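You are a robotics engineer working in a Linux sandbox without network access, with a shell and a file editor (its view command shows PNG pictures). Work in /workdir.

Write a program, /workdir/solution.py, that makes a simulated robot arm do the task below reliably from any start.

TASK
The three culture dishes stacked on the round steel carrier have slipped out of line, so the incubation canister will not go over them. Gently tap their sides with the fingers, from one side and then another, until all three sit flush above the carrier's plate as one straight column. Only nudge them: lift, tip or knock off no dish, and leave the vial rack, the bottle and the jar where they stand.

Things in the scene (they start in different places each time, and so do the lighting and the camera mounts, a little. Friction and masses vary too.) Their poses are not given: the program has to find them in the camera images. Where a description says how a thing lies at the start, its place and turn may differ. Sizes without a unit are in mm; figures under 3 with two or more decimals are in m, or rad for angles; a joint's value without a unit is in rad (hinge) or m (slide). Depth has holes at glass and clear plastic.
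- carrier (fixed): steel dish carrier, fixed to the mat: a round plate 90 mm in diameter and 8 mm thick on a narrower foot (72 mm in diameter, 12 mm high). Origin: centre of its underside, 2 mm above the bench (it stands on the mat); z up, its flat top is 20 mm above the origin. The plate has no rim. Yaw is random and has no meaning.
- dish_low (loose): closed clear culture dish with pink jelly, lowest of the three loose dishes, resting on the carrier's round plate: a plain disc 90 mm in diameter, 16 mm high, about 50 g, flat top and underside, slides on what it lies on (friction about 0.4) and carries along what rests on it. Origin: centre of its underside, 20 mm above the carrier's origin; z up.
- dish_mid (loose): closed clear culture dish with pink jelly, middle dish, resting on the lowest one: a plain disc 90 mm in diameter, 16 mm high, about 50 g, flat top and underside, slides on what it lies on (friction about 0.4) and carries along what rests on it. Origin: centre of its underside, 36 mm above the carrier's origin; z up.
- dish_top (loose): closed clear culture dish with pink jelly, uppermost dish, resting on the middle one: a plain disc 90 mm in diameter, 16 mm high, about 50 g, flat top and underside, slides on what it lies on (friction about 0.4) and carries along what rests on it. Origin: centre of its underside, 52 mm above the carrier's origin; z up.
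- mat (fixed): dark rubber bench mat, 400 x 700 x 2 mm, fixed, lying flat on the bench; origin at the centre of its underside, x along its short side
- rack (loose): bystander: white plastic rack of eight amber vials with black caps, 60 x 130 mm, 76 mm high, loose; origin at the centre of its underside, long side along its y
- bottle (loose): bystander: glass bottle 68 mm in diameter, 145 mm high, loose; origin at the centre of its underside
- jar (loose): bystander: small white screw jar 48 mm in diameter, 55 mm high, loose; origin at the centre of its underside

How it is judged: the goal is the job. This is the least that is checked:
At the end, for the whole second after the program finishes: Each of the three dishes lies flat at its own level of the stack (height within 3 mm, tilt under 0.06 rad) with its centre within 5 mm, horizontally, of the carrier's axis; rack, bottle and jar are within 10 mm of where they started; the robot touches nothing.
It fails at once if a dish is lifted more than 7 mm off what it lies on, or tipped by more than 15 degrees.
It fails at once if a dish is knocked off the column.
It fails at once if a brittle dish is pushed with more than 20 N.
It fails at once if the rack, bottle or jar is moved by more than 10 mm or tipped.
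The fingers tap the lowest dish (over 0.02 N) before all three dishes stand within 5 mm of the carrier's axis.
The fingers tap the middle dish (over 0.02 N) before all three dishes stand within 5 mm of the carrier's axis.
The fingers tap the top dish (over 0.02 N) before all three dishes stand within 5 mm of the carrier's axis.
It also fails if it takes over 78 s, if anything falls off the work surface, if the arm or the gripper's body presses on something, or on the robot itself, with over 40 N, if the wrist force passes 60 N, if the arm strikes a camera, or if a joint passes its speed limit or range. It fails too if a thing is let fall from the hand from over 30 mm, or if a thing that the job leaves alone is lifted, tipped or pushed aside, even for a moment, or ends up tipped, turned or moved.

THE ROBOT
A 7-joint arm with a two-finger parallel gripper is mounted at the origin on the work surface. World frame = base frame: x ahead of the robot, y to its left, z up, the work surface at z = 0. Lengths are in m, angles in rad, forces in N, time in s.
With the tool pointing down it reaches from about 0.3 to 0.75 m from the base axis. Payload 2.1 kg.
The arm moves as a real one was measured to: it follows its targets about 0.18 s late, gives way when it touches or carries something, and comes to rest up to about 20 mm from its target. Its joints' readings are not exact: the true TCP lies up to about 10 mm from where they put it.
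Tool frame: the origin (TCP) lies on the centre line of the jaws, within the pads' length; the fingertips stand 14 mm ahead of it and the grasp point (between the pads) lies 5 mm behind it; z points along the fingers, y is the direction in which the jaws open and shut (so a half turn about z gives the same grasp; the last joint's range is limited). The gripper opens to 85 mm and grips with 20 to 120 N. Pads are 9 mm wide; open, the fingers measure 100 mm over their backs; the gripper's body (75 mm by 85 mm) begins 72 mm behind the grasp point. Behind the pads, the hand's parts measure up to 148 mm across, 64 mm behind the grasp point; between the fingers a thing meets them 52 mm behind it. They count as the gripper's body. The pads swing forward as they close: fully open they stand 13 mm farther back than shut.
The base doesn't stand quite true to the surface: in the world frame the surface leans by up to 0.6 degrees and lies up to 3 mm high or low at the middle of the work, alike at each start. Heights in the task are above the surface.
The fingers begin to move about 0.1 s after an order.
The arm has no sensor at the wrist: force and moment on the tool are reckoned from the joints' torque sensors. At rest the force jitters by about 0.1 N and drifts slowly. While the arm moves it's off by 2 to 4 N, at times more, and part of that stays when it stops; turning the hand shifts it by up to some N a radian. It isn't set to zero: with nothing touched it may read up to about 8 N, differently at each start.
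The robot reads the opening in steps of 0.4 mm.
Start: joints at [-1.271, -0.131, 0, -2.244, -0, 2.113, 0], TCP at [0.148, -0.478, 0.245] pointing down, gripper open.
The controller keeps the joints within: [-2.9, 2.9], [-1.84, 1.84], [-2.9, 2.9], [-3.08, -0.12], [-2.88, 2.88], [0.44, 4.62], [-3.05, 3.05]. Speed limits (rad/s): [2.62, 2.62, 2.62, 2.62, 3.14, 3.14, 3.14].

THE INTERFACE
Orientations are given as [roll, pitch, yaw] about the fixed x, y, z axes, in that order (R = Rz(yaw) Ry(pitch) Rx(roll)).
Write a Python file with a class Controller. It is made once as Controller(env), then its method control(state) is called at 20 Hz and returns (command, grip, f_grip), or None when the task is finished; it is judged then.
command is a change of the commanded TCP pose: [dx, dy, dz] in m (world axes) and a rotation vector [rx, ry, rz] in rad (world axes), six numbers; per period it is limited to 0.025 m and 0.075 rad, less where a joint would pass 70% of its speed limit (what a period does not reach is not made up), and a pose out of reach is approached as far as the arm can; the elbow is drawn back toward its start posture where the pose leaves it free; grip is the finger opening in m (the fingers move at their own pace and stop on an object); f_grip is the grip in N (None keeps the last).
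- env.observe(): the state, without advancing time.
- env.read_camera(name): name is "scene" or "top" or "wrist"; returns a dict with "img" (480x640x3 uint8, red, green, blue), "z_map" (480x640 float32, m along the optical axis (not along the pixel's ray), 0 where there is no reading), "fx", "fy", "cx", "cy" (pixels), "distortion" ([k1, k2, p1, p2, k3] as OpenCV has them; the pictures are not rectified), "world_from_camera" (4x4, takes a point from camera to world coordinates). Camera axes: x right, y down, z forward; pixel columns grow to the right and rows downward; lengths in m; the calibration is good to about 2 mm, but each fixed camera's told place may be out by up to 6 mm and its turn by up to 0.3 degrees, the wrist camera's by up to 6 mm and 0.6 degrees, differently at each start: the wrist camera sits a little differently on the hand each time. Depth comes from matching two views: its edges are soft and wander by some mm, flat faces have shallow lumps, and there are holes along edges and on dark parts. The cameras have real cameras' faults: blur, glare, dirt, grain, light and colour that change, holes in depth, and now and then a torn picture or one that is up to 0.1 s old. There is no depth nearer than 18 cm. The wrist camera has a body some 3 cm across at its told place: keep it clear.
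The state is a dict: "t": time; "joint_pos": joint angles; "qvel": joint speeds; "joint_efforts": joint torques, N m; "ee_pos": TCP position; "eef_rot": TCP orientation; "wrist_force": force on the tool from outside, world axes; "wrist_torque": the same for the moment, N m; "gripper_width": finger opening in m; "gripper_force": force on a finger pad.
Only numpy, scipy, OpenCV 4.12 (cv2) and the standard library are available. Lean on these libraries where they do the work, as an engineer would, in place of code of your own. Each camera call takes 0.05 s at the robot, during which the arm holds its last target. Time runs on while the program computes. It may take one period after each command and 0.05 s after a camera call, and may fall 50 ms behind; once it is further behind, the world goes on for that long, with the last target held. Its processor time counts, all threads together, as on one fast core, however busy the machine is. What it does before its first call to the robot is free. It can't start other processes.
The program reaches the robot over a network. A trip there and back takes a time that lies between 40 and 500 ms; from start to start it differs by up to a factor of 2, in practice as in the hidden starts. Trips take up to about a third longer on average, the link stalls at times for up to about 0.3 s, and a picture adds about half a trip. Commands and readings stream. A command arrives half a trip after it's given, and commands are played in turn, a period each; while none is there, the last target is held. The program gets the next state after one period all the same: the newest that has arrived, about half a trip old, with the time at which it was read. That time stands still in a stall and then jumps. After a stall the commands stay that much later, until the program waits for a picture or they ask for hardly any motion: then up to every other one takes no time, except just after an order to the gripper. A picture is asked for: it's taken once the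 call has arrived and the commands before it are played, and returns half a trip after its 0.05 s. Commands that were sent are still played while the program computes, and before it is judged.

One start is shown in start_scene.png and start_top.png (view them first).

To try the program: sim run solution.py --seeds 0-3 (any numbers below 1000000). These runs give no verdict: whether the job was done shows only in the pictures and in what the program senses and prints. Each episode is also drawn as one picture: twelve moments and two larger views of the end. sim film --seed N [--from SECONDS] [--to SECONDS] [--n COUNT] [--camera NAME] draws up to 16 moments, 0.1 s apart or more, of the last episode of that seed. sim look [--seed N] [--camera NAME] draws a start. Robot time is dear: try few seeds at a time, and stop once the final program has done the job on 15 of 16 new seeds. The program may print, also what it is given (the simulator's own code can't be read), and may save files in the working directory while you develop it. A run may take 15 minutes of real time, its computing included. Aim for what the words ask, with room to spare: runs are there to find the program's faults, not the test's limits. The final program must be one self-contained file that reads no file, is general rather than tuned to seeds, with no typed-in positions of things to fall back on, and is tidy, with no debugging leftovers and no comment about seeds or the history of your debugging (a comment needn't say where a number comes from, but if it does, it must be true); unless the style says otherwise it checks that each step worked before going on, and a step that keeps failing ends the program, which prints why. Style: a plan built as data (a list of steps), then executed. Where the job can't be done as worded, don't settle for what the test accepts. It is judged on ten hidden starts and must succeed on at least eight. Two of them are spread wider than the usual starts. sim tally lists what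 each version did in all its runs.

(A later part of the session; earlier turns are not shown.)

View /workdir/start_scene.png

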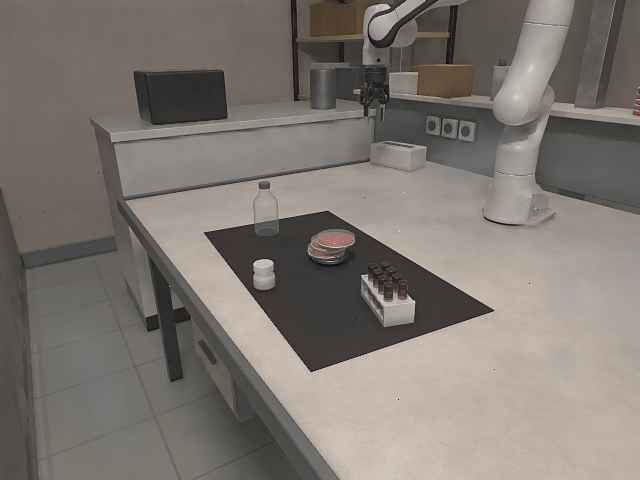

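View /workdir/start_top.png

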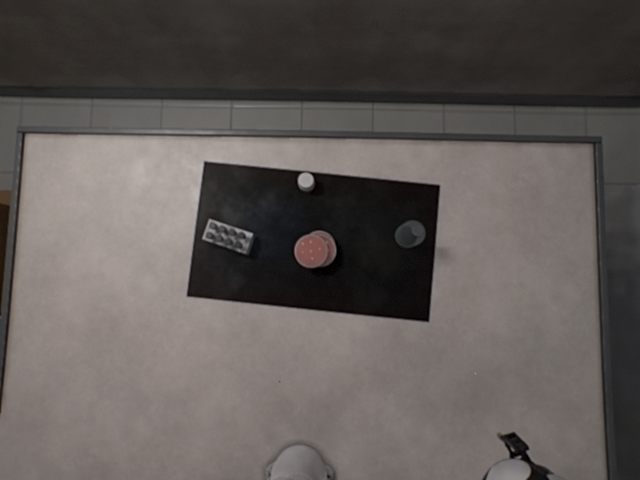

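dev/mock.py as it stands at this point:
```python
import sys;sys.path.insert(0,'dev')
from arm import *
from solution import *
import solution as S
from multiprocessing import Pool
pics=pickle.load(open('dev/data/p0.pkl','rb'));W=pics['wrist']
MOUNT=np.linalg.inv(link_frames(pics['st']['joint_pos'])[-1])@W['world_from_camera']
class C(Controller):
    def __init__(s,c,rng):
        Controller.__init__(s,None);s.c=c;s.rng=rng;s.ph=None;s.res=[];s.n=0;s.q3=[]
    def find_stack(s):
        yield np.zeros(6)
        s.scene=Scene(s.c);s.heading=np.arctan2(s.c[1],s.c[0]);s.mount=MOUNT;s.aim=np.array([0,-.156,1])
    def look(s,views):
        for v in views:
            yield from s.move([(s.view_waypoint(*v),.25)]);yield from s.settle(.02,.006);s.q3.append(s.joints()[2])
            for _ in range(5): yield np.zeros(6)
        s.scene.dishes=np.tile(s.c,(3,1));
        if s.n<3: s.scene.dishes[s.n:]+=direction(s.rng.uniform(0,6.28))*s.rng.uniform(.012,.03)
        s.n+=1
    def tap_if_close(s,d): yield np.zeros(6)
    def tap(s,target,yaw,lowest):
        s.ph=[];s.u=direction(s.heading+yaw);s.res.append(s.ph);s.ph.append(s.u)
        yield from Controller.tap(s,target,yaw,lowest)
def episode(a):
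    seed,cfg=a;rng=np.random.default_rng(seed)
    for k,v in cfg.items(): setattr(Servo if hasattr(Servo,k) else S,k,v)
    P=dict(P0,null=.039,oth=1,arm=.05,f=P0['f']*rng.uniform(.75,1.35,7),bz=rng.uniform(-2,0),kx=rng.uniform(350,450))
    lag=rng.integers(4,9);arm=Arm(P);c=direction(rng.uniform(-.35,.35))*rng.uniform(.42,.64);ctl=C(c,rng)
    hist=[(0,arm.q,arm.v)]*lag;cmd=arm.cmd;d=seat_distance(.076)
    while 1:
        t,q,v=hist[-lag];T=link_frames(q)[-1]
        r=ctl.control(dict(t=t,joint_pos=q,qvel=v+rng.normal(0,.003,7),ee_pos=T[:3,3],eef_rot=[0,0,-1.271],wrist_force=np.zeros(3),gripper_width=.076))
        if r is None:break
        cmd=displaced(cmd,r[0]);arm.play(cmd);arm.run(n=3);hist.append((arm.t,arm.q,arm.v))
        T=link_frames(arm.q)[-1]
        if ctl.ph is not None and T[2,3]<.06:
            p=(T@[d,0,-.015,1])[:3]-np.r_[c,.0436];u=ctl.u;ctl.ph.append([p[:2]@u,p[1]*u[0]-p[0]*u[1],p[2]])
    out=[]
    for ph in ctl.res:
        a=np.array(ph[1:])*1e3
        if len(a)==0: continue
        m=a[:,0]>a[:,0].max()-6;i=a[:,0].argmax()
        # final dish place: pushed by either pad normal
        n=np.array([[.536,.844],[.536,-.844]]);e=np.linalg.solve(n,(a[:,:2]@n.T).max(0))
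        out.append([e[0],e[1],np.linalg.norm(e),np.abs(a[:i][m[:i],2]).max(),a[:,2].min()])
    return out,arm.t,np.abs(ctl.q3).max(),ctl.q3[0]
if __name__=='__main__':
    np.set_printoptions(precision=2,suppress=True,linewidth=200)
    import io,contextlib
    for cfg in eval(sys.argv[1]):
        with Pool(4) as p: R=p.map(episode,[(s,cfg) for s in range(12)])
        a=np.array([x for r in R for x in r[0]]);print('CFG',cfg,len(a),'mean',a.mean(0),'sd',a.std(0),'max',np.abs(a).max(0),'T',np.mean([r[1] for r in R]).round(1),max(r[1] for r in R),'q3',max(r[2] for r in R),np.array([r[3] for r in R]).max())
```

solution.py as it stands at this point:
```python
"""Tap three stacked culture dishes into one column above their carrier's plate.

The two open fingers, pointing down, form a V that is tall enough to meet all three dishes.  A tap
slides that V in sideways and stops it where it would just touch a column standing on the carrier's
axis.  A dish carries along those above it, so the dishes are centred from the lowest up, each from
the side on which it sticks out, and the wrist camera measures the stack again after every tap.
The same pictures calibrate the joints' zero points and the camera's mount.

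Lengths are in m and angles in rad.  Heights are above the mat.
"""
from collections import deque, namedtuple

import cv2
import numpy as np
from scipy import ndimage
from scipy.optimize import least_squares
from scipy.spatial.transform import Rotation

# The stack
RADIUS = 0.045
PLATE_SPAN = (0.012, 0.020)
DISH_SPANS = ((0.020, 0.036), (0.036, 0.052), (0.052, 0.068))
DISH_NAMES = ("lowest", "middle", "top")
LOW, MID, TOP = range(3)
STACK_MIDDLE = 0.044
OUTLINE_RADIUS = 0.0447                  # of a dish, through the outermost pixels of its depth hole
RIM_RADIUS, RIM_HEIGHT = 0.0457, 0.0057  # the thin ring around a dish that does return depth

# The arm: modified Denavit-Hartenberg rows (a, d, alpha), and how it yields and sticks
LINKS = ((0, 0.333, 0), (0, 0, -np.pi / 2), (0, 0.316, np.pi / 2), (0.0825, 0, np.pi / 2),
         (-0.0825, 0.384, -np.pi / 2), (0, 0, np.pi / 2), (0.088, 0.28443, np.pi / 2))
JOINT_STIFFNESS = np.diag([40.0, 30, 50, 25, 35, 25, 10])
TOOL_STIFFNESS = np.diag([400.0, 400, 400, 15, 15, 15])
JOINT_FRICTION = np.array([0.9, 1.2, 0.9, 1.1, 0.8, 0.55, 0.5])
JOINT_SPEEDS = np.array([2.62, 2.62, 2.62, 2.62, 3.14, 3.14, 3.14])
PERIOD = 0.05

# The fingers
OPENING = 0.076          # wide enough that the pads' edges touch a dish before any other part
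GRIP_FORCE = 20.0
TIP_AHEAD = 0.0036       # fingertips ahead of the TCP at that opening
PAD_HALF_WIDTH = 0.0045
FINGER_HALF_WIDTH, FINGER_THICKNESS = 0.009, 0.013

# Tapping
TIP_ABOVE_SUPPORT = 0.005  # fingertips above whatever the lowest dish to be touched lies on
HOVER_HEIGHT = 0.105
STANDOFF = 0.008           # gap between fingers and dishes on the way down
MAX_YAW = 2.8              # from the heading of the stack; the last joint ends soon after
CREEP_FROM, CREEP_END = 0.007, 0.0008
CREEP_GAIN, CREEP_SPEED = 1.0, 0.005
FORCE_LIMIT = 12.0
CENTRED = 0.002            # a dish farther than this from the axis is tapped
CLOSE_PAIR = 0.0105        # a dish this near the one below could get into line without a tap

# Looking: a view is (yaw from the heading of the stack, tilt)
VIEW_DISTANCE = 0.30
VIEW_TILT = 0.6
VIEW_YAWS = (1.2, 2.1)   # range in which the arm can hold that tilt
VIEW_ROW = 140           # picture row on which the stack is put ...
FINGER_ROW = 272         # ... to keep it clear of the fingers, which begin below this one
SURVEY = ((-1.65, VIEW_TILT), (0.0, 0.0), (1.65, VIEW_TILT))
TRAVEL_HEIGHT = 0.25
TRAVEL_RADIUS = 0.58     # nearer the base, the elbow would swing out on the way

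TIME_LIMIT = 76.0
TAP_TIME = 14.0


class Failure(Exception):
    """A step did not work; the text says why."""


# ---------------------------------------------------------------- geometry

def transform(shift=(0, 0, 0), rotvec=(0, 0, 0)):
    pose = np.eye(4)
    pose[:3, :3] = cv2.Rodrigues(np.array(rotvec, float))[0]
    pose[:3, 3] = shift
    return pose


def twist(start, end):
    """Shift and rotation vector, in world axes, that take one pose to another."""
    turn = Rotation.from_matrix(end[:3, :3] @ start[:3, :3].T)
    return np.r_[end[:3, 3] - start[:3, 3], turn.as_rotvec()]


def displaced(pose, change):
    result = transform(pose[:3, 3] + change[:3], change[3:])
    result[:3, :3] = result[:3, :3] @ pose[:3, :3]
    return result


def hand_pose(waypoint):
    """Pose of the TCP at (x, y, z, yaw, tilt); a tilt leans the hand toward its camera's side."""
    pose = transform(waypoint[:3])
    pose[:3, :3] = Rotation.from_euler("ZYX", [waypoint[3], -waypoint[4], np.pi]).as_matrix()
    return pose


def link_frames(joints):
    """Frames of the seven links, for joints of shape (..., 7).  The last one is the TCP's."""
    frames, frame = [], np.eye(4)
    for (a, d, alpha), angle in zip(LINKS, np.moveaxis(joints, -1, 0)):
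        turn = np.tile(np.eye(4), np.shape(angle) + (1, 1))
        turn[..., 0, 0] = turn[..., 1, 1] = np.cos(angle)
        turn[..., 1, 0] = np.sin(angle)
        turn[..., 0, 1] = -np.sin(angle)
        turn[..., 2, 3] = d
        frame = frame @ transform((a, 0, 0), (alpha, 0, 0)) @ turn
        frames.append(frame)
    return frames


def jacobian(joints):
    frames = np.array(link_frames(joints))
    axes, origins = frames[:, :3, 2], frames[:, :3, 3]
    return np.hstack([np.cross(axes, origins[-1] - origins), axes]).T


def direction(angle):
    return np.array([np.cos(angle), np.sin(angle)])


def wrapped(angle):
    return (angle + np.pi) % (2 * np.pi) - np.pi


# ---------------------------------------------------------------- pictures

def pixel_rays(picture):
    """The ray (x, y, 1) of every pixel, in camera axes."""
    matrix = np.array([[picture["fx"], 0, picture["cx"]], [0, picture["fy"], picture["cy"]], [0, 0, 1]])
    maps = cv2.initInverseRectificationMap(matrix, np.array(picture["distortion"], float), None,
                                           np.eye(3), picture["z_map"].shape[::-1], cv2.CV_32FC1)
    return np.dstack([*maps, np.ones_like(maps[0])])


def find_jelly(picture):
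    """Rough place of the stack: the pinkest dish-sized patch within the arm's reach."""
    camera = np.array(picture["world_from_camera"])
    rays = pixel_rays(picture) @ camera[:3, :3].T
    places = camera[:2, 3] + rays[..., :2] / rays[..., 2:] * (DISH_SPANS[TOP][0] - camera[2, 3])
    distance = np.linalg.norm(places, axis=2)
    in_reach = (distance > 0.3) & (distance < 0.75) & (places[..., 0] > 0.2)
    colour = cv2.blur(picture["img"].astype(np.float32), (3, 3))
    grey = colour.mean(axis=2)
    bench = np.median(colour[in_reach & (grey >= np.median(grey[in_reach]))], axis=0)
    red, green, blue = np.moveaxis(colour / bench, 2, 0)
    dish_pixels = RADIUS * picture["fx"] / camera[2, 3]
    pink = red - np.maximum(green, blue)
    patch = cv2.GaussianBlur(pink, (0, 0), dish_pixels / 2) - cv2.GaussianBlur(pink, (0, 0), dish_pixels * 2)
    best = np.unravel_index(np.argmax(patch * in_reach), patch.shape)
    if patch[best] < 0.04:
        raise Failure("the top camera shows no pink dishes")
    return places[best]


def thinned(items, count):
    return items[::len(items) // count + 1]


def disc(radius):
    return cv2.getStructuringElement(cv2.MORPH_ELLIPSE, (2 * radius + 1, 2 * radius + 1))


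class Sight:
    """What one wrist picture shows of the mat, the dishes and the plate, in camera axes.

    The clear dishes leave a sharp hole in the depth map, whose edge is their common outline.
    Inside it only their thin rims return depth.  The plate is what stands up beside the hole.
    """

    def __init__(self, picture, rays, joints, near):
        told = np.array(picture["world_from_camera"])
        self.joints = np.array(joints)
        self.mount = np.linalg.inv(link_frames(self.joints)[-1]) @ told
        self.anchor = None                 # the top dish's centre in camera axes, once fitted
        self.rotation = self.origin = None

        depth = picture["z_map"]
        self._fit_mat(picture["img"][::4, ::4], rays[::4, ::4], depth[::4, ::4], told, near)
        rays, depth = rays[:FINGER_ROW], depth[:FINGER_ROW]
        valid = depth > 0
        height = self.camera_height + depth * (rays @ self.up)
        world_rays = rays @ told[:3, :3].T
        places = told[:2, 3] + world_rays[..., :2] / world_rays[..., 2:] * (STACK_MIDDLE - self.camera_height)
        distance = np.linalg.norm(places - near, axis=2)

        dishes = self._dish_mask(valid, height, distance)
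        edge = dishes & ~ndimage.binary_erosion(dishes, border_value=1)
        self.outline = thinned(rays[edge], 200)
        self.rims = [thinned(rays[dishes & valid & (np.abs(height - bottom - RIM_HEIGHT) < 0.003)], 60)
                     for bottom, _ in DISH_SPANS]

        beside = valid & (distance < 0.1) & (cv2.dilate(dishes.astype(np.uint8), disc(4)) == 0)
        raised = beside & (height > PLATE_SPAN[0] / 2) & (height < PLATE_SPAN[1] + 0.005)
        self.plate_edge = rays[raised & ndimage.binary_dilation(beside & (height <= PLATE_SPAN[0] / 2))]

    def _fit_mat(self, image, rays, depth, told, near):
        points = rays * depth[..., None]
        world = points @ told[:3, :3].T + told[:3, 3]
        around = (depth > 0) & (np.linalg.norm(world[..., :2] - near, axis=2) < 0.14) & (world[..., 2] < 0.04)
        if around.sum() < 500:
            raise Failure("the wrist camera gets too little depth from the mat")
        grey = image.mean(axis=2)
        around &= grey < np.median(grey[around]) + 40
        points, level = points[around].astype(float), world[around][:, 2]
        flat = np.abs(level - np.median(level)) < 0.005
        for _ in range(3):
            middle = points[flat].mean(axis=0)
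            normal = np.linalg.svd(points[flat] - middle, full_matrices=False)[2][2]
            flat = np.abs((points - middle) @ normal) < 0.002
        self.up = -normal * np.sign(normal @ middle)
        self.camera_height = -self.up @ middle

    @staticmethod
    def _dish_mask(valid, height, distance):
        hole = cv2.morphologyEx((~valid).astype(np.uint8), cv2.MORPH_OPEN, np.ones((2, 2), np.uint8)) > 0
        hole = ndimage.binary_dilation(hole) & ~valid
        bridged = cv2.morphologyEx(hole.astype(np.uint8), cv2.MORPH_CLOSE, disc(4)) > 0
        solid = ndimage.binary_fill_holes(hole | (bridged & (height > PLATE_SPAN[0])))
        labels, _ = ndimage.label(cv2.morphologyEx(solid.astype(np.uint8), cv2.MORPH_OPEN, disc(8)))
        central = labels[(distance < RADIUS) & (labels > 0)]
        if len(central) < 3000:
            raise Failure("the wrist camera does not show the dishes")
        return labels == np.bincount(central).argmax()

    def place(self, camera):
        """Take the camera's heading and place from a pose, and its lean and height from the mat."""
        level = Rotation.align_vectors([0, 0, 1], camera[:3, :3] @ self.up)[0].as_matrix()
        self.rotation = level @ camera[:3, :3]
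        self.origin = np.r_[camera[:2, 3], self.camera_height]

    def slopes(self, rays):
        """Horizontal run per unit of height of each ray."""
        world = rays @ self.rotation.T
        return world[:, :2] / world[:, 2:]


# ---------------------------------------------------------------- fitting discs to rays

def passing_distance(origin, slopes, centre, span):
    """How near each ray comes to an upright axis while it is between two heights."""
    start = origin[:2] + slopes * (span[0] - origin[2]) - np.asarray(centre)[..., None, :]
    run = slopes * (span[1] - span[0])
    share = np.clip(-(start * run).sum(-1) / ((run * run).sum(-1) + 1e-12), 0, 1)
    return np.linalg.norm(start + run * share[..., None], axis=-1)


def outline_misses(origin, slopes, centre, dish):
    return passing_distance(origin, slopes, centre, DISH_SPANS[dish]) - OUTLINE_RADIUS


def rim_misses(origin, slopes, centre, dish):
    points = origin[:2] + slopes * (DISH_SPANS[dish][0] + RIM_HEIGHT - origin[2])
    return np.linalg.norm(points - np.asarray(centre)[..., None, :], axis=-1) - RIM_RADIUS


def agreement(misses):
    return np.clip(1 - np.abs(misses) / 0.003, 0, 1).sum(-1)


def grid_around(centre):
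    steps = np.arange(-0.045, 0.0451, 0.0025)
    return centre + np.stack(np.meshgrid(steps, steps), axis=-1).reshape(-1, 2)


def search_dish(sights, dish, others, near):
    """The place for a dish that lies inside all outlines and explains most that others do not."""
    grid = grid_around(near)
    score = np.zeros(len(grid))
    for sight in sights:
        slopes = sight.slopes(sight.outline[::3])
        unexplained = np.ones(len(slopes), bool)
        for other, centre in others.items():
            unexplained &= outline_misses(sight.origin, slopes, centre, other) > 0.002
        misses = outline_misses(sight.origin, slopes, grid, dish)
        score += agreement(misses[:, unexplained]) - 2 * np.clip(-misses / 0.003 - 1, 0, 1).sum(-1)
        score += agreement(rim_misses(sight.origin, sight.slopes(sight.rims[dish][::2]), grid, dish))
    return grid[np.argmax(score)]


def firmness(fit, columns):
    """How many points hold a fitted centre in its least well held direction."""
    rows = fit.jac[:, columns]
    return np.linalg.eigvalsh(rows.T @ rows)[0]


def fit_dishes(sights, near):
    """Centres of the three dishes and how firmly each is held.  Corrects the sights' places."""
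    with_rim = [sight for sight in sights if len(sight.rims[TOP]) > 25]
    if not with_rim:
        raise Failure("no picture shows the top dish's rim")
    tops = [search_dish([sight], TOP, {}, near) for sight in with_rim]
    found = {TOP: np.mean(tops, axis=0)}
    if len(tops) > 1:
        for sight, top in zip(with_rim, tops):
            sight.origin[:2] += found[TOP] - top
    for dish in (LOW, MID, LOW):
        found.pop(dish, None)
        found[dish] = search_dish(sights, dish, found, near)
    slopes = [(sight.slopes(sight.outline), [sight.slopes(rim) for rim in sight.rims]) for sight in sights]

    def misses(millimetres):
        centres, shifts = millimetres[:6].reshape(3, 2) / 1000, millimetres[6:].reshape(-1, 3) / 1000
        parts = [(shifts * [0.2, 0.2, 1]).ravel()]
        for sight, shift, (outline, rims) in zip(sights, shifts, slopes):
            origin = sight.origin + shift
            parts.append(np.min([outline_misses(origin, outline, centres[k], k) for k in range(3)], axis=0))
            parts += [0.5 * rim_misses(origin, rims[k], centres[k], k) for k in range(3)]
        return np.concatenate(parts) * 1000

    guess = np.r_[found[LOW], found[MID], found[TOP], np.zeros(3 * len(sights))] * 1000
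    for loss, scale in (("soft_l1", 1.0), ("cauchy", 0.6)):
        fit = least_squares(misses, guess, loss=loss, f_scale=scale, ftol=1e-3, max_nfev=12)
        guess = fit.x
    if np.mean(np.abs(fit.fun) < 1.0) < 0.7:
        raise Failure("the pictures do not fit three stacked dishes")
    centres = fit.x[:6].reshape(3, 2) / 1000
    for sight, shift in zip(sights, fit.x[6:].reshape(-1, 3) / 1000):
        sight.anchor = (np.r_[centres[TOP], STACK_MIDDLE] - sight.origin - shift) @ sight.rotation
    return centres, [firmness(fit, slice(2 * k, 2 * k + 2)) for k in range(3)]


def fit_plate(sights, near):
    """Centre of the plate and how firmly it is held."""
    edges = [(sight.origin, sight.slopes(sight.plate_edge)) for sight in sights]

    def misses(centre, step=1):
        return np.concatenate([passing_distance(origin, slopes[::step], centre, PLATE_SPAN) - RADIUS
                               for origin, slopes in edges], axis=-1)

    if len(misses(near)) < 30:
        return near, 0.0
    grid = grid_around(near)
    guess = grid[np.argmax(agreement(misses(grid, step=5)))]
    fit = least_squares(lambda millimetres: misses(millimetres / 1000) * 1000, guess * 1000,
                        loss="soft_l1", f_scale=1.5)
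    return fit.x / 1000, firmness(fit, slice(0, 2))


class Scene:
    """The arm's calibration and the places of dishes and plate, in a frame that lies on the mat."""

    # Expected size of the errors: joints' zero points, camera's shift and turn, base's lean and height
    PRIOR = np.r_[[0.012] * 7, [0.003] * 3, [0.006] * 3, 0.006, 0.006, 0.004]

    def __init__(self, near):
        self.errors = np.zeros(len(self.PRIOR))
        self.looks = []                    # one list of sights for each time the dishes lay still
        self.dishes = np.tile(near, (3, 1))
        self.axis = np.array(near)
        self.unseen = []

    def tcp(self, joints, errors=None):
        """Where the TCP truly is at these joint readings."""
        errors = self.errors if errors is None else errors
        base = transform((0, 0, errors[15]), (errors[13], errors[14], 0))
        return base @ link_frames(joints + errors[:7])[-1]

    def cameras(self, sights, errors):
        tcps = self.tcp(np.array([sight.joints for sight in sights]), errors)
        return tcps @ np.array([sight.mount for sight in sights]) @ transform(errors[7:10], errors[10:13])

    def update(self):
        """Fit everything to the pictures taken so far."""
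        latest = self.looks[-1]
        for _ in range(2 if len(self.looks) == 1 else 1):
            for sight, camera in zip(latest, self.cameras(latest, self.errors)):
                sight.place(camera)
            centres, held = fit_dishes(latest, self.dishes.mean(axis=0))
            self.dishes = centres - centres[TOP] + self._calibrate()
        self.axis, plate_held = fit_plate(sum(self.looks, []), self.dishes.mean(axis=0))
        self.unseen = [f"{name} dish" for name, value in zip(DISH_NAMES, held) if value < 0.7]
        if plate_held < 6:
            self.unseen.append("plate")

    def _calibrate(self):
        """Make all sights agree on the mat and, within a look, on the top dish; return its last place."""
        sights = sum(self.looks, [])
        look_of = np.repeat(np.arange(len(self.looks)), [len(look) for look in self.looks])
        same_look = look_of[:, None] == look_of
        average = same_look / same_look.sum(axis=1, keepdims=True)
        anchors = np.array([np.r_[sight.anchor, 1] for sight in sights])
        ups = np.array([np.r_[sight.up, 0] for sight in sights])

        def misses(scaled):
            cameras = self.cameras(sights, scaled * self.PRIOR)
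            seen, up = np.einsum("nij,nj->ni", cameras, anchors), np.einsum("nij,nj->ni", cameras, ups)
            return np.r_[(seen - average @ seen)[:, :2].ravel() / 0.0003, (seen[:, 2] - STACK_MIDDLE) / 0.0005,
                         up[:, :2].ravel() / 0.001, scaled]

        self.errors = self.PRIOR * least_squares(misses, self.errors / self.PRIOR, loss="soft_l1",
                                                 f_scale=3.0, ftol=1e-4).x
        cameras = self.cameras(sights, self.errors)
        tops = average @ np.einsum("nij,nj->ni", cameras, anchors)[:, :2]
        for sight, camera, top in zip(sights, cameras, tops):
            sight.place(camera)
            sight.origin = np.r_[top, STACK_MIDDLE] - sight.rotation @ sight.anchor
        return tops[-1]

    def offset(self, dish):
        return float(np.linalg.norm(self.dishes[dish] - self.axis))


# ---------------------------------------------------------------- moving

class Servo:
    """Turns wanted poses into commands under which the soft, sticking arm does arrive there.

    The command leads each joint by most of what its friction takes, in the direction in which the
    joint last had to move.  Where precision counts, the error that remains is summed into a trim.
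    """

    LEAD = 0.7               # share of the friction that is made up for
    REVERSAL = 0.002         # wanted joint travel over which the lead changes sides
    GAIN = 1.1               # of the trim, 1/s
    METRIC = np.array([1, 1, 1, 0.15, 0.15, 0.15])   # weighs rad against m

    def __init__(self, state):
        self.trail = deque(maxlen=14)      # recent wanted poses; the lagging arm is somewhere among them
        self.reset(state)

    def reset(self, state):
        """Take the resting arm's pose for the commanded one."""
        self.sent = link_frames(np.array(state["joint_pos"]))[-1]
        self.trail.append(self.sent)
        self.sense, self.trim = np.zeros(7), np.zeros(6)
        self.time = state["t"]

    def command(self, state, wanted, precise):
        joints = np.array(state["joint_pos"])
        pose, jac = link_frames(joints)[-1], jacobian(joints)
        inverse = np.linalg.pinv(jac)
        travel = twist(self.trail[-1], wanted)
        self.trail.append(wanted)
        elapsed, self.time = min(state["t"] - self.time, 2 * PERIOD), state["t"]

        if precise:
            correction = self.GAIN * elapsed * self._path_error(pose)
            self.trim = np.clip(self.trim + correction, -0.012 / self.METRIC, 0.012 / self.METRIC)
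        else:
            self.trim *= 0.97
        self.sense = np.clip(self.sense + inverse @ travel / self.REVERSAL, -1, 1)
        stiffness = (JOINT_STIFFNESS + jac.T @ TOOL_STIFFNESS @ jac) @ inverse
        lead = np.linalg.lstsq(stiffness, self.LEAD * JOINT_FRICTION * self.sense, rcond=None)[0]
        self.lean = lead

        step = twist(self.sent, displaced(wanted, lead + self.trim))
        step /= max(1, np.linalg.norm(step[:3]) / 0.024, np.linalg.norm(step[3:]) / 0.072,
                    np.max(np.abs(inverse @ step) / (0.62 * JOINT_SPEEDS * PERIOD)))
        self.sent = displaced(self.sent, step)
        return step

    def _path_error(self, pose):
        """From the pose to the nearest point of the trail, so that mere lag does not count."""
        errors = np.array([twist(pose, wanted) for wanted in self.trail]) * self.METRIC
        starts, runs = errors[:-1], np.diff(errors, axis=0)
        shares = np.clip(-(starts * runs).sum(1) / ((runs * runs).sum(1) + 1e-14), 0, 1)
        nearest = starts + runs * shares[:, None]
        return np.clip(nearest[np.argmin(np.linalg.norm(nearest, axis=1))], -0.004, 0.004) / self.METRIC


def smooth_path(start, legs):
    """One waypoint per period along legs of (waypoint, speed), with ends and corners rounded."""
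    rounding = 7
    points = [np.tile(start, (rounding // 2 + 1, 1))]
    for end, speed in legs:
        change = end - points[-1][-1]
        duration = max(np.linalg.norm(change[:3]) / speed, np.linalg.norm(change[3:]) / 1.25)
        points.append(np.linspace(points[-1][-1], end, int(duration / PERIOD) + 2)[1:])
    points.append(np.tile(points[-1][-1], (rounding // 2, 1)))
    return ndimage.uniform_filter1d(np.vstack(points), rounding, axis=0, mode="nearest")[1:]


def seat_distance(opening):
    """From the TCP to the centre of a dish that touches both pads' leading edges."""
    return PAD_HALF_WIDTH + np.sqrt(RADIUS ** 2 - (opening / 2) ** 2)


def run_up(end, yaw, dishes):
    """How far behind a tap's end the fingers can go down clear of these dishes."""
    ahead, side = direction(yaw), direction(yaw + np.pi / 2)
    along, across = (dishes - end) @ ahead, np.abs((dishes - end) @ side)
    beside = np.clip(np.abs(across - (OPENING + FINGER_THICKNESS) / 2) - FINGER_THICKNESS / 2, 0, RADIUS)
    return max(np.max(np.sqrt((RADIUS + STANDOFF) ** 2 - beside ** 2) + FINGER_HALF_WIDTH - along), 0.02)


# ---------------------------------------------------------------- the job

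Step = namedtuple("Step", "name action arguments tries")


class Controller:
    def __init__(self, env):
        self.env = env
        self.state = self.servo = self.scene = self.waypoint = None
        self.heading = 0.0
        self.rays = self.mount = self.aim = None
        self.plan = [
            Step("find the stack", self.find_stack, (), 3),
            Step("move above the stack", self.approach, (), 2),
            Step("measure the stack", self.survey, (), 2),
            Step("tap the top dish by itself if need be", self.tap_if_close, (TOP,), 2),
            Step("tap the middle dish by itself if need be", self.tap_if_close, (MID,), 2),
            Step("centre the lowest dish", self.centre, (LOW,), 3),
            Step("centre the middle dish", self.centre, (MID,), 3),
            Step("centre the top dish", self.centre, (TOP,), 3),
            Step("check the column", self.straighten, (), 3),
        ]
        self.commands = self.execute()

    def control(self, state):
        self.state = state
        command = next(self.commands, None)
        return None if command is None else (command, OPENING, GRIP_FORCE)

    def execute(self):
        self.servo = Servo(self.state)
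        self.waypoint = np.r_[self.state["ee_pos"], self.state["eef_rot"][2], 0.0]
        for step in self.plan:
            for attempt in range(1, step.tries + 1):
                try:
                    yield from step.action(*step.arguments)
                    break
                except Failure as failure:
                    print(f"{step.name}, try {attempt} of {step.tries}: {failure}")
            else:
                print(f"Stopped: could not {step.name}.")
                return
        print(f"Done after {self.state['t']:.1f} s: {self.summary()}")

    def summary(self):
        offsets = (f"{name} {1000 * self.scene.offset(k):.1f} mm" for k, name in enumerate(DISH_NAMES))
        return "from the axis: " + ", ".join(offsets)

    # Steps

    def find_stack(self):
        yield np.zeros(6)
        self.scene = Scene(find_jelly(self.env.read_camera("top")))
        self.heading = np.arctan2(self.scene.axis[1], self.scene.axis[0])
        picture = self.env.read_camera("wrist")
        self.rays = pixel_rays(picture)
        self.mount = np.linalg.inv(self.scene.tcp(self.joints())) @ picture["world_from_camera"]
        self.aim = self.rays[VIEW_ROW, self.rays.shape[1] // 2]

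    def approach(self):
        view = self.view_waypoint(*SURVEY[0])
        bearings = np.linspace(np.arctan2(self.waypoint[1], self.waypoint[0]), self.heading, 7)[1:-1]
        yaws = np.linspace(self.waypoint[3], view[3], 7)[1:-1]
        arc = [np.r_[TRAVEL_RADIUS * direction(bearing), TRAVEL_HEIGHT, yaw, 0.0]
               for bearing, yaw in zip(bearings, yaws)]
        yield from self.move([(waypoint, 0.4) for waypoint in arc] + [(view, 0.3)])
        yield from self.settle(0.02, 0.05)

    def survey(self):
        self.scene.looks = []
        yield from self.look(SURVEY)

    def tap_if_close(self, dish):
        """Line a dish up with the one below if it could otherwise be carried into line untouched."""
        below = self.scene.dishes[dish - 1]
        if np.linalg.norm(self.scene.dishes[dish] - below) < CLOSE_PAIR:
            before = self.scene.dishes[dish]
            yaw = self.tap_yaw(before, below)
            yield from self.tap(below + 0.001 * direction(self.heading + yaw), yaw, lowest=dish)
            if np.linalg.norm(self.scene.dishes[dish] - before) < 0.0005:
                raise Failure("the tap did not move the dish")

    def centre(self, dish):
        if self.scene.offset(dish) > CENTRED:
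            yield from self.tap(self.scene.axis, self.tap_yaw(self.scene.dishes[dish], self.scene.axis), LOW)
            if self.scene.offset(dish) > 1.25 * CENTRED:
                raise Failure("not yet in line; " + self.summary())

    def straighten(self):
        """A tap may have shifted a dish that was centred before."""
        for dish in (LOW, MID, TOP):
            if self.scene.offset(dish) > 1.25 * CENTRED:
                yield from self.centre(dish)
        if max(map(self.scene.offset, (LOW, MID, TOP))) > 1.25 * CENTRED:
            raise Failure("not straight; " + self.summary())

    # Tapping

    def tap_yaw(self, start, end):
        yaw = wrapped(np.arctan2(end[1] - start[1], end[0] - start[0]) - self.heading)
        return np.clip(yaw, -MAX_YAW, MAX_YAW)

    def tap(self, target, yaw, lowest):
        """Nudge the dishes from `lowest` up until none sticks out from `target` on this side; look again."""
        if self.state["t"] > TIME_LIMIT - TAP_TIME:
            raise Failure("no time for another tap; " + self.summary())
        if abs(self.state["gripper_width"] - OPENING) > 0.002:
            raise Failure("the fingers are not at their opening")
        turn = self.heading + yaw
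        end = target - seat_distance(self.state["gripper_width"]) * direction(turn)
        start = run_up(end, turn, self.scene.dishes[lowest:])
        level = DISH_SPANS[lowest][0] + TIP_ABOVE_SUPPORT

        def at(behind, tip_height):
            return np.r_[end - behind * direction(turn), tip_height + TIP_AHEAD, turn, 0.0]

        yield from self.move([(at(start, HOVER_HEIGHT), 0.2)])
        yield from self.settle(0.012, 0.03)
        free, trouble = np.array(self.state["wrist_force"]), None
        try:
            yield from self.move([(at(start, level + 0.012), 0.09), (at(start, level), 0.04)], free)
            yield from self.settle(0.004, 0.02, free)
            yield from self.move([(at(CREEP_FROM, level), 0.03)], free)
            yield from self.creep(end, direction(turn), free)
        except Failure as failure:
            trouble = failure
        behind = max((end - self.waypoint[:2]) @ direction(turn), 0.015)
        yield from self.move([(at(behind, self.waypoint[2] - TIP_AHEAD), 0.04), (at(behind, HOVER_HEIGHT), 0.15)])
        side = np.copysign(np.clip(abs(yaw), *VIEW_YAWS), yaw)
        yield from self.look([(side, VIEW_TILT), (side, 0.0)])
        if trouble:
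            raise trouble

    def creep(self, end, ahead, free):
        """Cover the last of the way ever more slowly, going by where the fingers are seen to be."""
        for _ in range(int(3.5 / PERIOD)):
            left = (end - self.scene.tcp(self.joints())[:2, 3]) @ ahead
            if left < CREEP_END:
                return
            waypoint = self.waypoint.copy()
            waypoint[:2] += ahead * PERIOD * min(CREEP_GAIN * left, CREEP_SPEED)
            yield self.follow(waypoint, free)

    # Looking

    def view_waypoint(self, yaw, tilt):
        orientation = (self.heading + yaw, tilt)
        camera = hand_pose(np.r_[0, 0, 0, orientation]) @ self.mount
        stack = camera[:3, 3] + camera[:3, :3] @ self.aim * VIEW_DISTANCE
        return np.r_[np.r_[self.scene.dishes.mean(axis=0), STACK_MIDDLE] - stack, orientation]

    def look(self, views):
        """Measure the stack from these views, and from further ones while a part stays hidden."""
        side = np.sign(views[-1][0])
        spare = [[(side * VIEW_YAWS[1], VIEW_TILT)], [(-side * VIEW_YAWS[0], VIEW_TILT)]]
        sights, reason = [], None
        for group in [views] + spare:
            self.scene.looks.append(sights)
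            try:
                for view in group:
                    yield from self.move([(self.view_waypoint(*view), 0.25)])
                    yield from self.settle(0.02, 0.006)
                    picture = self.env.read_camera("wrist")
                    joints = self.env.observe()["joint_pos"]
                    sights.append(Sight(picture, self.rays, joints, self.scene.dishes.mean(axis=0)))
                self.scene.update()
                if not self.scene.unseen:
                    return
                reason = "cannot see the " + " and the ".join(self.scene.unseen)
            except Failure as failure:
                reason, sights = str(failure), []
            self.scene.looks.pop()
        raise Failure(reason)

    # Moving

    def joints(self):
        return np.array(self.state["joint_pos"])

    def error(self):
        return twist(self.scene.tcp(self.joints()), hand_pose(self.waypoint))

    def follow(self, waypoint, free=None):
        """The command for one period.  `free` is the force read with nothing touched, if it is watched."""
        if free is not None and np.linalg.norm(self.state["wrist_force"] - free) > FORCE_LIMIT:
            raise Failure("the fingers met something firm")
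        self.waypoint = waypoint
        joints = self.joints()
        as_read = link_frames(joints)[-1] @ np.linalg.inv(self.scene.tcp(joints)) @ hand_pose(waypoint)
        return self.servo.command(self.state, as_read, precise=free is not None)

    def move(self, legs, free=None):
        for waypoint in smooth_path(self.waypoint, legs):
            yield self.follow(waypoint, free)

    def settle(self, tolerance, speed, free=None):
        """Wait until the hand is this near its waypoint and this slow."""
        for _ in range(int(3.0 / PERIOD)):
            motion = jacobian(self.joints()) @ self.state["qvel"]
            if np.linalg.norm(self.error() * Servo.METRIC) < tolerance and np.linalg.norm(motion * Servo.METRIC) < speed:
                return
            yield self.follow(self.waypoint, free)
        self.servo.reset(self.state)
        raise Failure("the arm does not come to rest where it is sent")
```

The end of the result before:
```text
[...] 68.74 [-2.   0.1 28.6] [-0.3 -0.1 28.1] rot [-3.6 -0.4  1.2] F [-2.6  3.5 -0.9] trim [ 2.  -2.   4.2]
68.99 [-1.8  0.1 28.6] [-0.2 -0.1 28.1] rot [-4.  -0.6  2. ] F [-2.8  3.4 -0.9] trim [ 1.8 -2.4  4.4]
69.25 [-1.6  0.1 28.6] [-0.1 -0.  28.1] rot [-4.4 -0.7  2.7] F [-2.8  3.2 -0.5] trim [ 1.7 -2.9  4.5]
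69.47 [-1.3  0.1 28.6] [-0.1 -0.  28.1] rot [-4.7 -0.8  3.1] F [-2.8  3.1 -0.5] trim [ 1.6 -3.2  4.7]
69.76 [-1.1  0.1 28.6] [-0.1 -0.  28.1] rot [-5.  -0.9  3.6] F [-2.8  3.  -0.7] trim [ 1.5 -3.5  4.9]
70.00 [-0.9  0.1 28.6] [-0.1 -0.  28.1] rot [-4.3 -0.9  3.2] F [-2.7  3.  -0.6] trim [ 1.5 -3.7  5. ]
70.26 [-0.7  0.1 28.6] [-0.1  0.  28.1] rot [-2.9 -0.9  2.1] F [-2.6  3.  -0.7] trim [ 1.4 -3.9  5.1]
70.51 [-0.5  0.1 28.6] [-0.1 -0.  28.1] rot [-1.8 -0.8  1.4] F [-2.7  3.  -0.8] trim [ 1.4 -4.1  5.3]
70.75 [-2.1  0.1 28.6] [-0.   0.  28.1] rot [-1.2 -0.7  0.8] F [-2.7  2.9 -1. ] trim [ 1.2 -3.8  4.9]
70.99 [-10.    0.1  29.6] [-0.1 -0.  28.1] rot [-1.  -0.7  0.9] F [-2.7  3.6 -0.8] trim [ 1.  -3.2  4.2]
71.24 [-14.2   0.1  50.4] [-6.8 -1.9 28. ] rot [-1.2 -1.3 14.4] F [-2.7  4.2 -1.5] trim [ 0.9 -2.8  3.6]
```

```bash
cd /workdir; python3 - <<'E'
s=open('solution.py').read()
a=s.index('"""Tap three');b=s.index('from collections')
s='''"""Tap three stacked culture dishes into one column above their carrier's plate.

The two open fingers, pointing down, form a V that is tall enough to meet all three dishes.  A tap
slides that V in from the side on which a dish sticks out, and stops it where it would just touch a
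column standing at the wanted place.  First the middle dish and then the top dish are tapped into
line with the lowest, then the whole column is tapped onto the carrier's axis.  The wrist camera
measures the stack after every tap; its pictures also calibrate the joints and the camera's mount.

Lengths are in m and angles in rad.  Heights are above the mat.
"""
'''+s[b:]
a=s.index('# Tapping\n');b=s.index('class Failure')
s=s[:a]+'''# Tapping
TAP_HEIGHT = 0.027       # of the fingertips: clear of the plate, well down the lowest dish's side
HOVER_HEIGHT = 0.105
STANDOFF = 0.010         # gap between fingers and dishes on the way down
MIN_RUN_UP = 0.035       # lets the arm find its line before it touches
STROKE_SPEED = 0.025
CREEP_FROM, CREEP_END = 0.007, 0.0009
CREEP_GAIN, CREEP_SPEED = 1.0, 0.005
MAX_YAW = 2.8            # from the heading of the stack; the last joint's range ends soon after
FORCE_LIMIT = 12.0
IN_LINE = 0.0022         # a dish farther than this from its place is tapped
MAX_LEAN = 0.032         # of the dishes' common centre from the axis; they would topple at RADIUS

# Looking: a view is (yaw from the heading of the stack, tilt)
VIEW_DISTANCE = 0.31
VIEW_TILT = 0.6
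VIEW_YAWS = (1.2, 2.0)   # range in which the arm can hold that tilt
VIEW_ROW = 160           # picture row on which the stack is put
FINGER_ROW = 272         # the fingers begin below this row
DARK = 45                # grey level below which a hole in the depth may be mere shadow
SURVEY = ((-1.65, VIEW_TILT), (0.0, 0.0), (1.65, VIEW_TILT))
TRAVEL_HEIGHT = 0.25
TRAVEL_RADIUS = 0.58     # nearer the base, the elbow would swing out on the way

LAST_TAP_TIME = 62.0     # no tap is begun later than this ...
LAST_VIEW_TIME = 71.0    # ... and no view, so that the program ends in time


'''+s[b:]
s=s.replace('''        edge = dishes & ~ndimage.binary_erosion(dishes, border_value=1)
''','''        lit = ndimage.maximum_filter(cv2.blur(picture["img"][:FINGER_ROW], (3, 3)).mean(axis=2), 5) > DARK
        edge = dishes & lit & ~ndimage.binary_erosion(dishes, border_value=1)
''')
s=s.replace("FINGER_HALF_WIDTH - along), 0.02)","FINGER_HALF_WIDTH - along), MIN_RUN_UP)")
s=s.replace("np.linalg.norm(change[3:]) / 1.25","np.linalg.norm(change[3:]) / 1.35")
s=s.replace("        self.lean = lead\n","")
s=s.replace('''    METRIC = np.array([1, 1, 1, 0.15''','''    SLACK = np.array([0, 0, 0.001, 0.003, 0.003, 0.003])   # errors that are not worth a trim
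    METRIC = np.array([1, 1, 1, 0.15''')
s=s.replace('''            correction = self.GAIN * elapsed * self._path_error(pose)
''','''            error = self._path_error(pose)
            correction = self.GAIN * elapsed * (error - np.clip(error, -self.SLACK, self.SLACK))
''')
a=s.index('class Controller:');b=s.index('    def control(')
s=s[:a]+'''class Controller:
    def __init__(self, env):
        self.env = env
        self.state = self.servo = self.scene = self.waypoint = None
        self.heading = 0.0
        self.rays = self.mount = self.aim = None
        self.at_start = None
        self.plan = [
            Step("find the stack", self.find_stack, (), 3),
            Step("move above the stack", self.approach, (), 1),
            Step("measure the stack", self.survey, (), 2),
            Step("bring in a stack that leans far out", self.secure, (), 2),
            Step("line the middle dish up with the lowest", self.line_up, (MID,), 3),
            Step("line the top dish up with the lowest", self.line_up, (TOP,), 3),
            Step("centre the column over the plate", self.centre, (), 4),
        ]
        self.commands = self.execute()

'''+s[b:]
a=s.index('    def survey(');b=s.index('    def creep(')
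s=s[:a]+'''    def survey(self):
        self.scene.looks = []
        yield from self.look(SURVEY)
        self.at_start = self.scene.dishes.copy()

    def secure(self):
        """Lining up the middle dish carries the top one along, which must not overbalance the stack."""
        if self.lean_ahead() > MAX_LEAN:
            yield from self.tap(LOW, self.scene.axis)
            if self.lean_ahead() > MAX_LEAN:
                raise Failure("it still leans too far; " + self.summary())

    def line_up(self, dish):
        """The tap goes somewhat past the lowest dish, which the sliding one drags along a little."""
        if self.gap(dish) > IN_LINE or not self.has_slid(dish):
            yield from self.tap(dish, self.scene.dishes[LOW], beyond=0.002 + 0.1 * self.gap(dish))
            if self.gap(dish) > IN_LINE:
                raise Failure(f"it is still {1000 * self.gap(dish):.1f} mm out")

    def centre(self):
        """The lowest dish that is off the axis is tapped, and carries those above it."""
        if self.off_axis():
            yield from self.tap(self.off_axis()[0], self.scene.axis)
            if self.off_axis():
                raise Failure("not yet in line; " + self.summary())

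    # The state of the stack

    def gap(self, dish):
        return np.linalg.norm(self.scene.dishes[dish] - self.scene.dishes[LOW])

    def has_slid(self, dish):
        """Whether a dish has moved on the one below it, as it only does when the fingers tap it."""
        moved = self.scene.dishes - self.at_start
        return np.linalg.norm(moved[dish] - moved[dish - 1]) > IN_LINE

    def lean_ahead(self):
        """How far the dishes' common centre will be off the axis once the middle dish is lined up."""
        low, middle, top = self.scene.dishes - self.scene.axis
        return np.linalg.norm(low + (top - middle) / 3) + 0.002 + 0.1 * self.gap(MID)

    def off_axis(self):
        return [dish for dish in (LOW, MID, TOP) if self.scene.offset(dish) > IN_LINE]

    # Tapping

    def tap(self, dish, target, beyond=0.0):
        """Nudge a dish to the target or so far beyond it, with any others in the way; then look again."""
        if self.state["t"] > LAST_TAP_TIME:
            raise Failure("no time for another tap; " + self.summary())
        if abs(self.state["gripper_width"] - OPENING) > 0.002:
            raise Failure("the fingers are not at their opening")
        way = target - self.scene.dishes[dish]
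        yaw = np.clip(wrapped(np.arctan2(way[1], way[0]) - self.heading), -MAX_YAW, MAX_YAW)
        turn = self.heading + yaw
        ahead = direction(turn)
        end = target + (beyond - seat_distance(self.state["gripper_width"])) * ahead
        start = run_up(end, turn, self.scene.dishes)

        def at(behind, tip_height):
            return np.r_[end - behind * ahead, tip_height + TIP_AHEAD, turn, 0.0]

        yield from self.move([(at(start, HOVER_HEIGHT), 0.2)])
        yield from self.settle(0.015, 0.08)
        yield from self.settle(0.007, 0.04, self.force())
        free, trouble = self.force(), None
        try:
            yield from self.move([(at(start, TAP_HEIGHT + 0.015), 0.09), (at(start, TAP_HEIGHT + ZUP), 0.04),
                                  (at(CREEP_FROM, TAP_HEIGHT), STROKE_SPEED)], free)
            yield from self.creep(end, ahead, free)
        except Failure as failure:
            trouble = failure
        behind = max((end - self.waypoint[:2]) @ ahead, 0.015)
        yield from self.move([(at(behind, self.waypoint[2] - TIP_AHEAD), 0.04), (at(behind, HOVER_HEIGHT), 0.15)])
        yield from self.look([(np.copysign(np.clip(abs(yaw), *VIEW_YAWS), yaw), VIEW_TILT)])
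        if trouble:
            raise trouble

'''+s[b:]
s=s.replace("STROKE_SPEED = 0.025","STROKE_SPEED = 0.025\nZUP = 0.003")
s=s.replace('''        side = np.sign(views[-1][0])
        spare = [[(side * VIEW_YAWS[1], VIEW_TILT)], [(-side * VIEW_YAWS[0], VIEW_TILT)]]
''','''        yaw = views[-1][0]
        spare = [[(yaw, 0.0)], [(-np.copysign(VIEW_YAWS[0], yaw), VIEW_TILT)]]
''')
s=s.replace('''                for view in group:
''','''                for view in group:
                    if self.state["t"] > LAST_VIEW_TIME:
                        raise Failure("no time for another view")
''')
s=s.replace('''    def error(self):''','''    def force(self):
        return np.array(self.state["wrist_force"])

    def error(self):''').replace('np.linalg.norm(self.state["wrist_force"] - free)','np.linalg.norm(self.force() - free)')
s=s.replace("for _ in range(int(3.5 / PERIOD))","for _ in range(int(2.5 / PERIOD))")
open('solution.py','w').write(s)

m=open('dev/mock.py').read()
a=m.index("        s.scene.dishes=np.tile");b=m.index("def episode")
m=m[:a]+'''        s.scene.dishes=np.tile(s.c,(3,1))
        if s.n<3: s.scene.dishes[:]+=direction(s.rng.uniform(0,6.28))*s.rng.uniform(.012,.025)
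        s.n+=1
    def secure(s): yield np.zeros(6)
    def line_up(s,d): yield from s.tap(0,s.c)
    def tap(s,d,target):
        s.ph=[];s.res.append(s.ph);s.ph.append(0)
        yield from Controller.tap(s,d,target)
'''+m[b:]
m=m.replace("u=ctl.u;","u=direction(ctl.waypoint[3]) if len(ctl.ph)==1 else u;").replace("np.r_[c,.0436]","np.r_[c,.0456]").replace("bz=rng.uniform(-2,0)","bz=rng.uniform(-2.8,0)").replace("range(12)])","range(24)])")
m=m.replace("np.abs(a[:i][m[:i],2]).max(),a[:,2].min()]","np.abs(a[:i][m[:i],2]).max(),a[:,2].min(),np.abs(a[:i][a[:i,0]>-20,1]).max()]")
open('dev/mock.py','w').write(m)
E
export OMP_NUM_THREADS=1 OPENBLAS_NUM_THREADS=1; time python3 dev/mock.py "[{},dict(LEAD=.4),dict(LEAD=.9),dict(ZUP=0),dict(ZUP=.005),dict(SLACK=np.zeros(6)),dict(GAIN=.8),dict(GAIN=1.4),dict(STROKE_SPEED=.018),dict(REVERSAL=.006),dict(REVERSAL=.0007),dict(CREEP_FROM=.01,CREEP_SPEED=.007)]" | grep -v Done
```

```text
CFG {} 72 mean [-0.35  0.04  0.54  1.09 -2.27  1.2 ] sd [0.38 0.31 0.26 0.69 1.5  0.68] max [1.38 1.36 1.63 3.48 5.35 2.83] T 39.8 46.149999999999515 q3 0.7543379608577273 0.5143655171153916
CFG {'LEAD': 0.4} 72 mean [-0.2  -0.06  0.59  1.27 -2.49  1.27] sd [0.47 0.38 0.25 0.84 1.91 0.67] max [1.32 1.06 1.58 4.08 5.86 3.81] T 39.6 42.999999999999694 q3 0.7450721316171747 0.5086304570450946
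CFG {'LEAD': 0.9} 72 mean [-0.45 -0.01  0.59  1.15 -1.82  1.49] sd [0.35 0.28 0.24 0.73 1.3  1.03] max [0.91 1.08 1.2  3.63 4.81 5.78] T 40.5 44.6499999999996 q3 0.7613025532322599 0.5180715511742507
CFG {'ZUP': 0} 72 mean [-0.34 -0.01  0.51  1.02 -2.93  1.14] sd [0.38 0.26 0.25 0.51 1.65 0.69] max [1.39 0.84 1.62 2.2  6.26 3.13] T 39.7 43.89999999999964 q3 0.7574854142323041 0.5143655171153916
CFG {'ZUP': 0.005} 72 mean [-0.36 -0.01  0.55  1.07 -1.88  1.2 ] sd [0.41 0.3  0.28 0.63 1.42 0.84] max [1.3  1.31 1.63 3.19 4.82 4.7 ] T 39.8 45.59999999999955 q3 0.7543379608577273 0.5143655171153916
CFG {'SLACK': array([0., 0., 0., 0., 0., 0.])} 72 mean [-0.31  0.06  0.54  0.6  -1.81  1.27] sd [0.38 0.39 0.33 0.48 1.29 0.72] max [1.36 2.14 2.26 2.76 4.88 2.98] T 39.3 42.24999999999974 q3 0.7543379608577273 0.5143655171153916
CFG {'GAIN': 0.8} 72 mean [-0.4   0.    0.61  1.39 -2.26  1.35] sd [0.39 0.36 0.26 0.75 1.52 0.87] max [1.32 1.11 1.55 4.05 5.02 4.56] T 39.0 42.34999999999973 q3 0.7543379608577273 0.5143655171153916
CFG {'GAIN': 1.4} 72 mean [-0.33  0.05  0.52  0.85 -2.08  1.21] sd [0.4  0.25 0.25 0.68 1.44 0.79] max [1.36 0.91 1.64 2.98 4.78 5.15] T 39.6 42.9499999999997 q3 0.7543379608577273 0.5143655171153916
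CFG {'STROKE_SPEED': 0.018} 72 mean [-0.4  -0.05  0.58  0.95 -2.01  0.77] sd [0.41 0.28 0.25 0.6  1.4  0.48] max [1.32 1.03 1.58 3.64 4.87 2.  ] T 41.2 44.79999999999959 q3 0.7543379608577273 0.5143655171153916
CFG {'REVERSAL': 0.006} 72 mean [-0.41 -0.02  0.51  1.05 -2.33  1.32] sd [0.29 0.24 0.22 0.65 1.32 1.05] max [1.06 0.75 1.07 3.23 4.76 6.87] T 40.3 45.84999999999953 q3 0.7665940675464739 0.5148871405079661
CFG {'REVERSAL': 0.0007} 72 mean [-0.23  0.02  0.6   1.15 -2.3   1.26] sd [0.51 0.39 0.32 0.76 1.43 0.67] max [2.05 1.33 2.45 3.91 5.27 3.05] T 39.9 43.39999999999967 q3 0.7529791517903222 0.5129874554483015
CFG {'CREEP_FROM': 0.01, 'CREEP_SPEED': 0.007} 72 mean [-0.38  0.04  0.59  1.06 -2.23  1.16] sd [0.46 0.29 0.29 0.73 1.36 0.8 ] max [1.34 0.92 1.62 3.71 5.59 5.05] T 39.8 43.04999999999969 q3 0.7543379608577273 0.5143655171153916

real	3m8.489s
user	12m5.780s
sys	0m1.042s
```

```bash
cd /workdir; sed -i 's/^STROKE_SPEED = 0.025/STROKE_SPEED = 0.02/; s/^ZUP = 0.003/DESCENT_OVERRUN = 0.003  # the arm sinks about this much past the end of a descent/; s/TAP_HEIGHT + ZUP), 0.04),/TAP_HEIGHT + DESCENT_OVERRUN), 0.04),/; s/REVERSAL = 0.002/REVERSAL = 0.003/' solution.py; python3 dev/mk.py; time sim run dev/dbg.py --seeds 2-5
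```

```text
seed 2: ran (65.61 s, 0.87 s of it while the program computed)
  peaks (forces smoothed over 0.04 s; joint_speed as a share of its limit): {'wrist_N': 1.93, 'joint_speed': 0.72}
  printed:
      look t=9.9 axis [554.22  -3.3 ] dishes [ 14.69   0.07  -3.68 -17.36  -9.91  -4.31] held [70.3 39.8 72.1] 23.1 cpu 0.31
       err [ -0.     4.28   0.05   3.84  16.86 -12.07 -18.26  -0.76  -4.21  -0.74  -0.76  -2.08  -4.99  -2.25  -2.32  -8.7 ]
      tap t=18.8 creep 2.5 yaw 0.77 short 1.46 side 0.34 z 0.43 rot [ 1.81  2.11 -3.3 ] w 0.076125
      look t=22.0 axis [555.   -1.2] dishes [17.16  2.25 16.53  1.88 18.76 17.46] held [26.7  7.6 14.9] 97.1 cpu 0.08
    line the top dish up with the lowest, try 1 of 3: the arm does not come to rest where it is sent
      tap t=33.5 creep 1.9 yaw -1.67 short 0.83 side 0.37 z -0.29 rot [ 3.8   2.06 -1.25] w 0.076125
      look t=36.6 axis [554.67  -1.86] dishes [16.22 -2.3  15.18 -2.49 15.84 -1.74] held [18.2  6.2 29.4] 137.6 cpu 0.06
    centre the column over the plate, try 1 of 4: the arm does not come to rest where it is sent
      tap t=49.3 creep 1.9 yaw 2.80 short 0.87 side -1.19 z 0.53 rot [  5.83   2.77 -13.45] w 0.076125
      look t=52.6 axis [554.58  -0.85] dishes [-2.01 -1.17 -2.84 -1.38 -2.43 -0.62] held [12.9  7.3 25.9] 172.2 cpu 0.06
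    centre the column over the plate, try 2 of 4: not yet in line; from the axis: lowest 2.3 mm, middle 3.2 mm, top 2.5 mm
      tap t=60.0 creep 2.0 yaw 0.54 short 0.87 side 0.09 z 0.82 rot [ 1.61  1.55 -2.02] w 0.076125
      look t=63.2 axis [554.8   -1.33] dishes [ 0.03 -0.53 -0.57 -0.48 -0.06  0.18] held [18.3  7.  26.2] 206.2 cpu 0.08
    Done after 63.2 s: from the axis: lowest 0.5 mm, middle 0.7 mm, top 0.2 mm
    /workdir/dev/data/r_551_-5.pkl
seed 3: ran (47.67 s, 0.89 s of it while the program computed)
  peaks (forces smoothed over 0.04 s; joint_speed as a share of its limit): {'wrist_N': 2.17, 'joint_speed': 0.71}
  printed:
      look t=8.7 axis [464.91  -8.6 ] dishes [-13.04  -9.72  15.86  -5.42   8.28  10.95] held [71.1 48.  72.6] 28.3 cpu 0.34
       err [ -0.    -2.34  -4.43  -3.16  16.02  -8.59 -13.5   -1.09   0.42   2.95   2.74   5.15  -1.56  -0.76  -0.15  -8.87]
      tap t=20.1 creep 1.9 yaw -2.80 short 0.81 side 0.08 z -0.21 rot [-1.16  2.88  0.89] w 0.076125
      look t=23.2 axis [465.23 -10.46] dishes [-18.55 -11.46 -19.64 -13.04 -35.93  -4.79] held [13.7  9.3 26.9] 111.2 cpu 0.07
      tap t=31.6 creep 2.4 yaw -0.37 short 0.89 side -0.24 z 0.83 rot [0.65 1.25 4.09] w 0.076125
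      look t=34.7 axis [465.6   -6.45] dishes [-14.33 -12.42 -15.39 -13.85 -16.31 -12.72] held [14.9  6.5 28.3] 162.1 cpu 0.07
      tap t=42.4 creep 1.3 yaw 0.71 short 0.88 side 0.23 z -0.37 rot [-1.63  4.49  2.77] w 0.076125
      look t=45.5 axis [466.03  -7.04] dishes [-0.73 -0.65 -0.25 -0.57 -0.21  0.7 ] held [14.2  7.2 24.9] 182.0 cpu 0.06
    Done after 45.5 s: from the axis: lowest 1.0 mm, middle 0.6 mm, top 0.7 mm
    /workdir/dev/data/r_473_1.pkl
seed 4: ran (50.57 s, 0.91 s of it while the program computed)
  peaks (forces smoothed over 0.04 s; joint_speed as a share of its limit): {'wrist_N': 2.06, 'joint_speed': 0.72}
  printed:
      look t=9.5 axis [602.03  43.18] dishes [ 12.17   8.36  -9.04 -13.27  10.58 -17.07] held [48.5 66.4 77.2] 17.5 cpu 0.33
       err [  0.    12.39   1.47  11.05  14.11 -10.37 -10.28  -0.79   1.93  -1.46   3.14   3.6   -1.31  -1.46  -1.35  -3.84]
      tap t=18.5 creep 2.5 yaw 0.74 short 0.94 side 0.60 z 0.61 rot [ 5.76  0.72 -4.27] w 0.076125
      look t=21.3 axis [602.61  43.03] dishes [15.18 10.51 14.8  10.76 35.51 12.47] held [10.5  9.5 22.8] 91.1 cpu 0.08
    line the top dish up with the lowest, try 1 of 3: the arm does not come to rest where it is sent
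      tap t=34.5 creep 2.2 yaw -2.80 short 0.85 side 0.29 z 0.20 rot [-3.67  2.27  3.88] w 0.076125
      look t=38.1 axis [602.12  43.01] dishes [9.77 7.67 9.54 7.74 9.31 7.6 ] held [16.2  6.9 25.3] 92.0 cpu 0.06
      tap t=44.9 creep 1.9 yaw -2.53 short 0.87 side 0.08 z 0.03 rot [-0.13  2.99  8.12] w 0.076125
      look t=48.3 axis [601.82  42.9 ] dishes [-0.93 -0.56 -1.17 -0.6  -1.42 -0.51] held [15.3  6.5 27.4] 131.0 cpu 0.06
    Done after 48.3 s: from the axis: lowest 1.1 mm, middle 1.3 mm, top 1.5 mm
    /workdir/dev/data/r_607_31.pkl
seed 5: ran (49.39 s, 0.95 s of it while the program computed)
  peaks (forces smoothed over 0.04 s; joint_speed as a share of its limit): {'wrist_N': 1.98, 'joint_speed': 0.72}
  printed:
      look t=10.2 axis [618.93  53.49] dishes [ -8.35  -9.91  14.27  -4.83   4.2  -14.44] held [67.3 54.9 60.4] 34.2 cpu 0.34
       err [ -0.    12.5    1.88   9.65  13.62 -10.08 -20.03  -1.96   3.86   1.32  -0.2    1.44  -3.35  -1.51  -2.31  -4.38]
      tap t=22.0 creep 1.9 yaw -2.80 short 0.68 side 0.02 z -0.99 rot [ 0.69  2.89 -0.75] w 0.076125
      look t=25.6 axis [617.3   52.67] dishes [-13.91 -12.27 -12.96 -12.13 -24.05 -20.96] held [15.   7.8 27.6] 105.1 cpu 0.07
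      tap t=34.1 creep 2.4 yaw 0.64 short 0.88 side 0.42 z 0.64 rot [ 3.95  3.   -3.53] w 0.076125
      look t=37.0 axis [617.81  52.75] dishes [-11.93 -10.69 -11.09 -10.32 -12.08 -10.47] held [14.5  6.8 26.7] 113.9 cpu 0.07
      tap t=44.2 creep 1.7 yaw 0.66 short 0.84 side 0.51 z -1.11 rot [ 4.15  3.49 -3.65] w 0.076125
      look t=47.2 axis [617.85  52.8 ] dishes [-0.37 -1.11  0.64 -0.7  -0.28 -0.69] held [15.8  6.5 25.7] 114.9 cpu 0.06
    Done after 47.2 s: from the axis: lowest 1.2 mm, middle 1.0 mm, top 0.7 mm
    /workdir/dev/data/r_618_42.pkl
seed 2 drawn, picture: /workdir/pics/film_11_2.png
seed 3 drawn, picture: /workdir/pics/film_11_3.png
seed 4 drawn, picture: /workdir/pics/film_11_4.png
seed 5 drawn, picture: /workdir/pics/film_11_5.png
4 run

real	1m4.405s
user	0m0.041s
sys	0m0.018s
```

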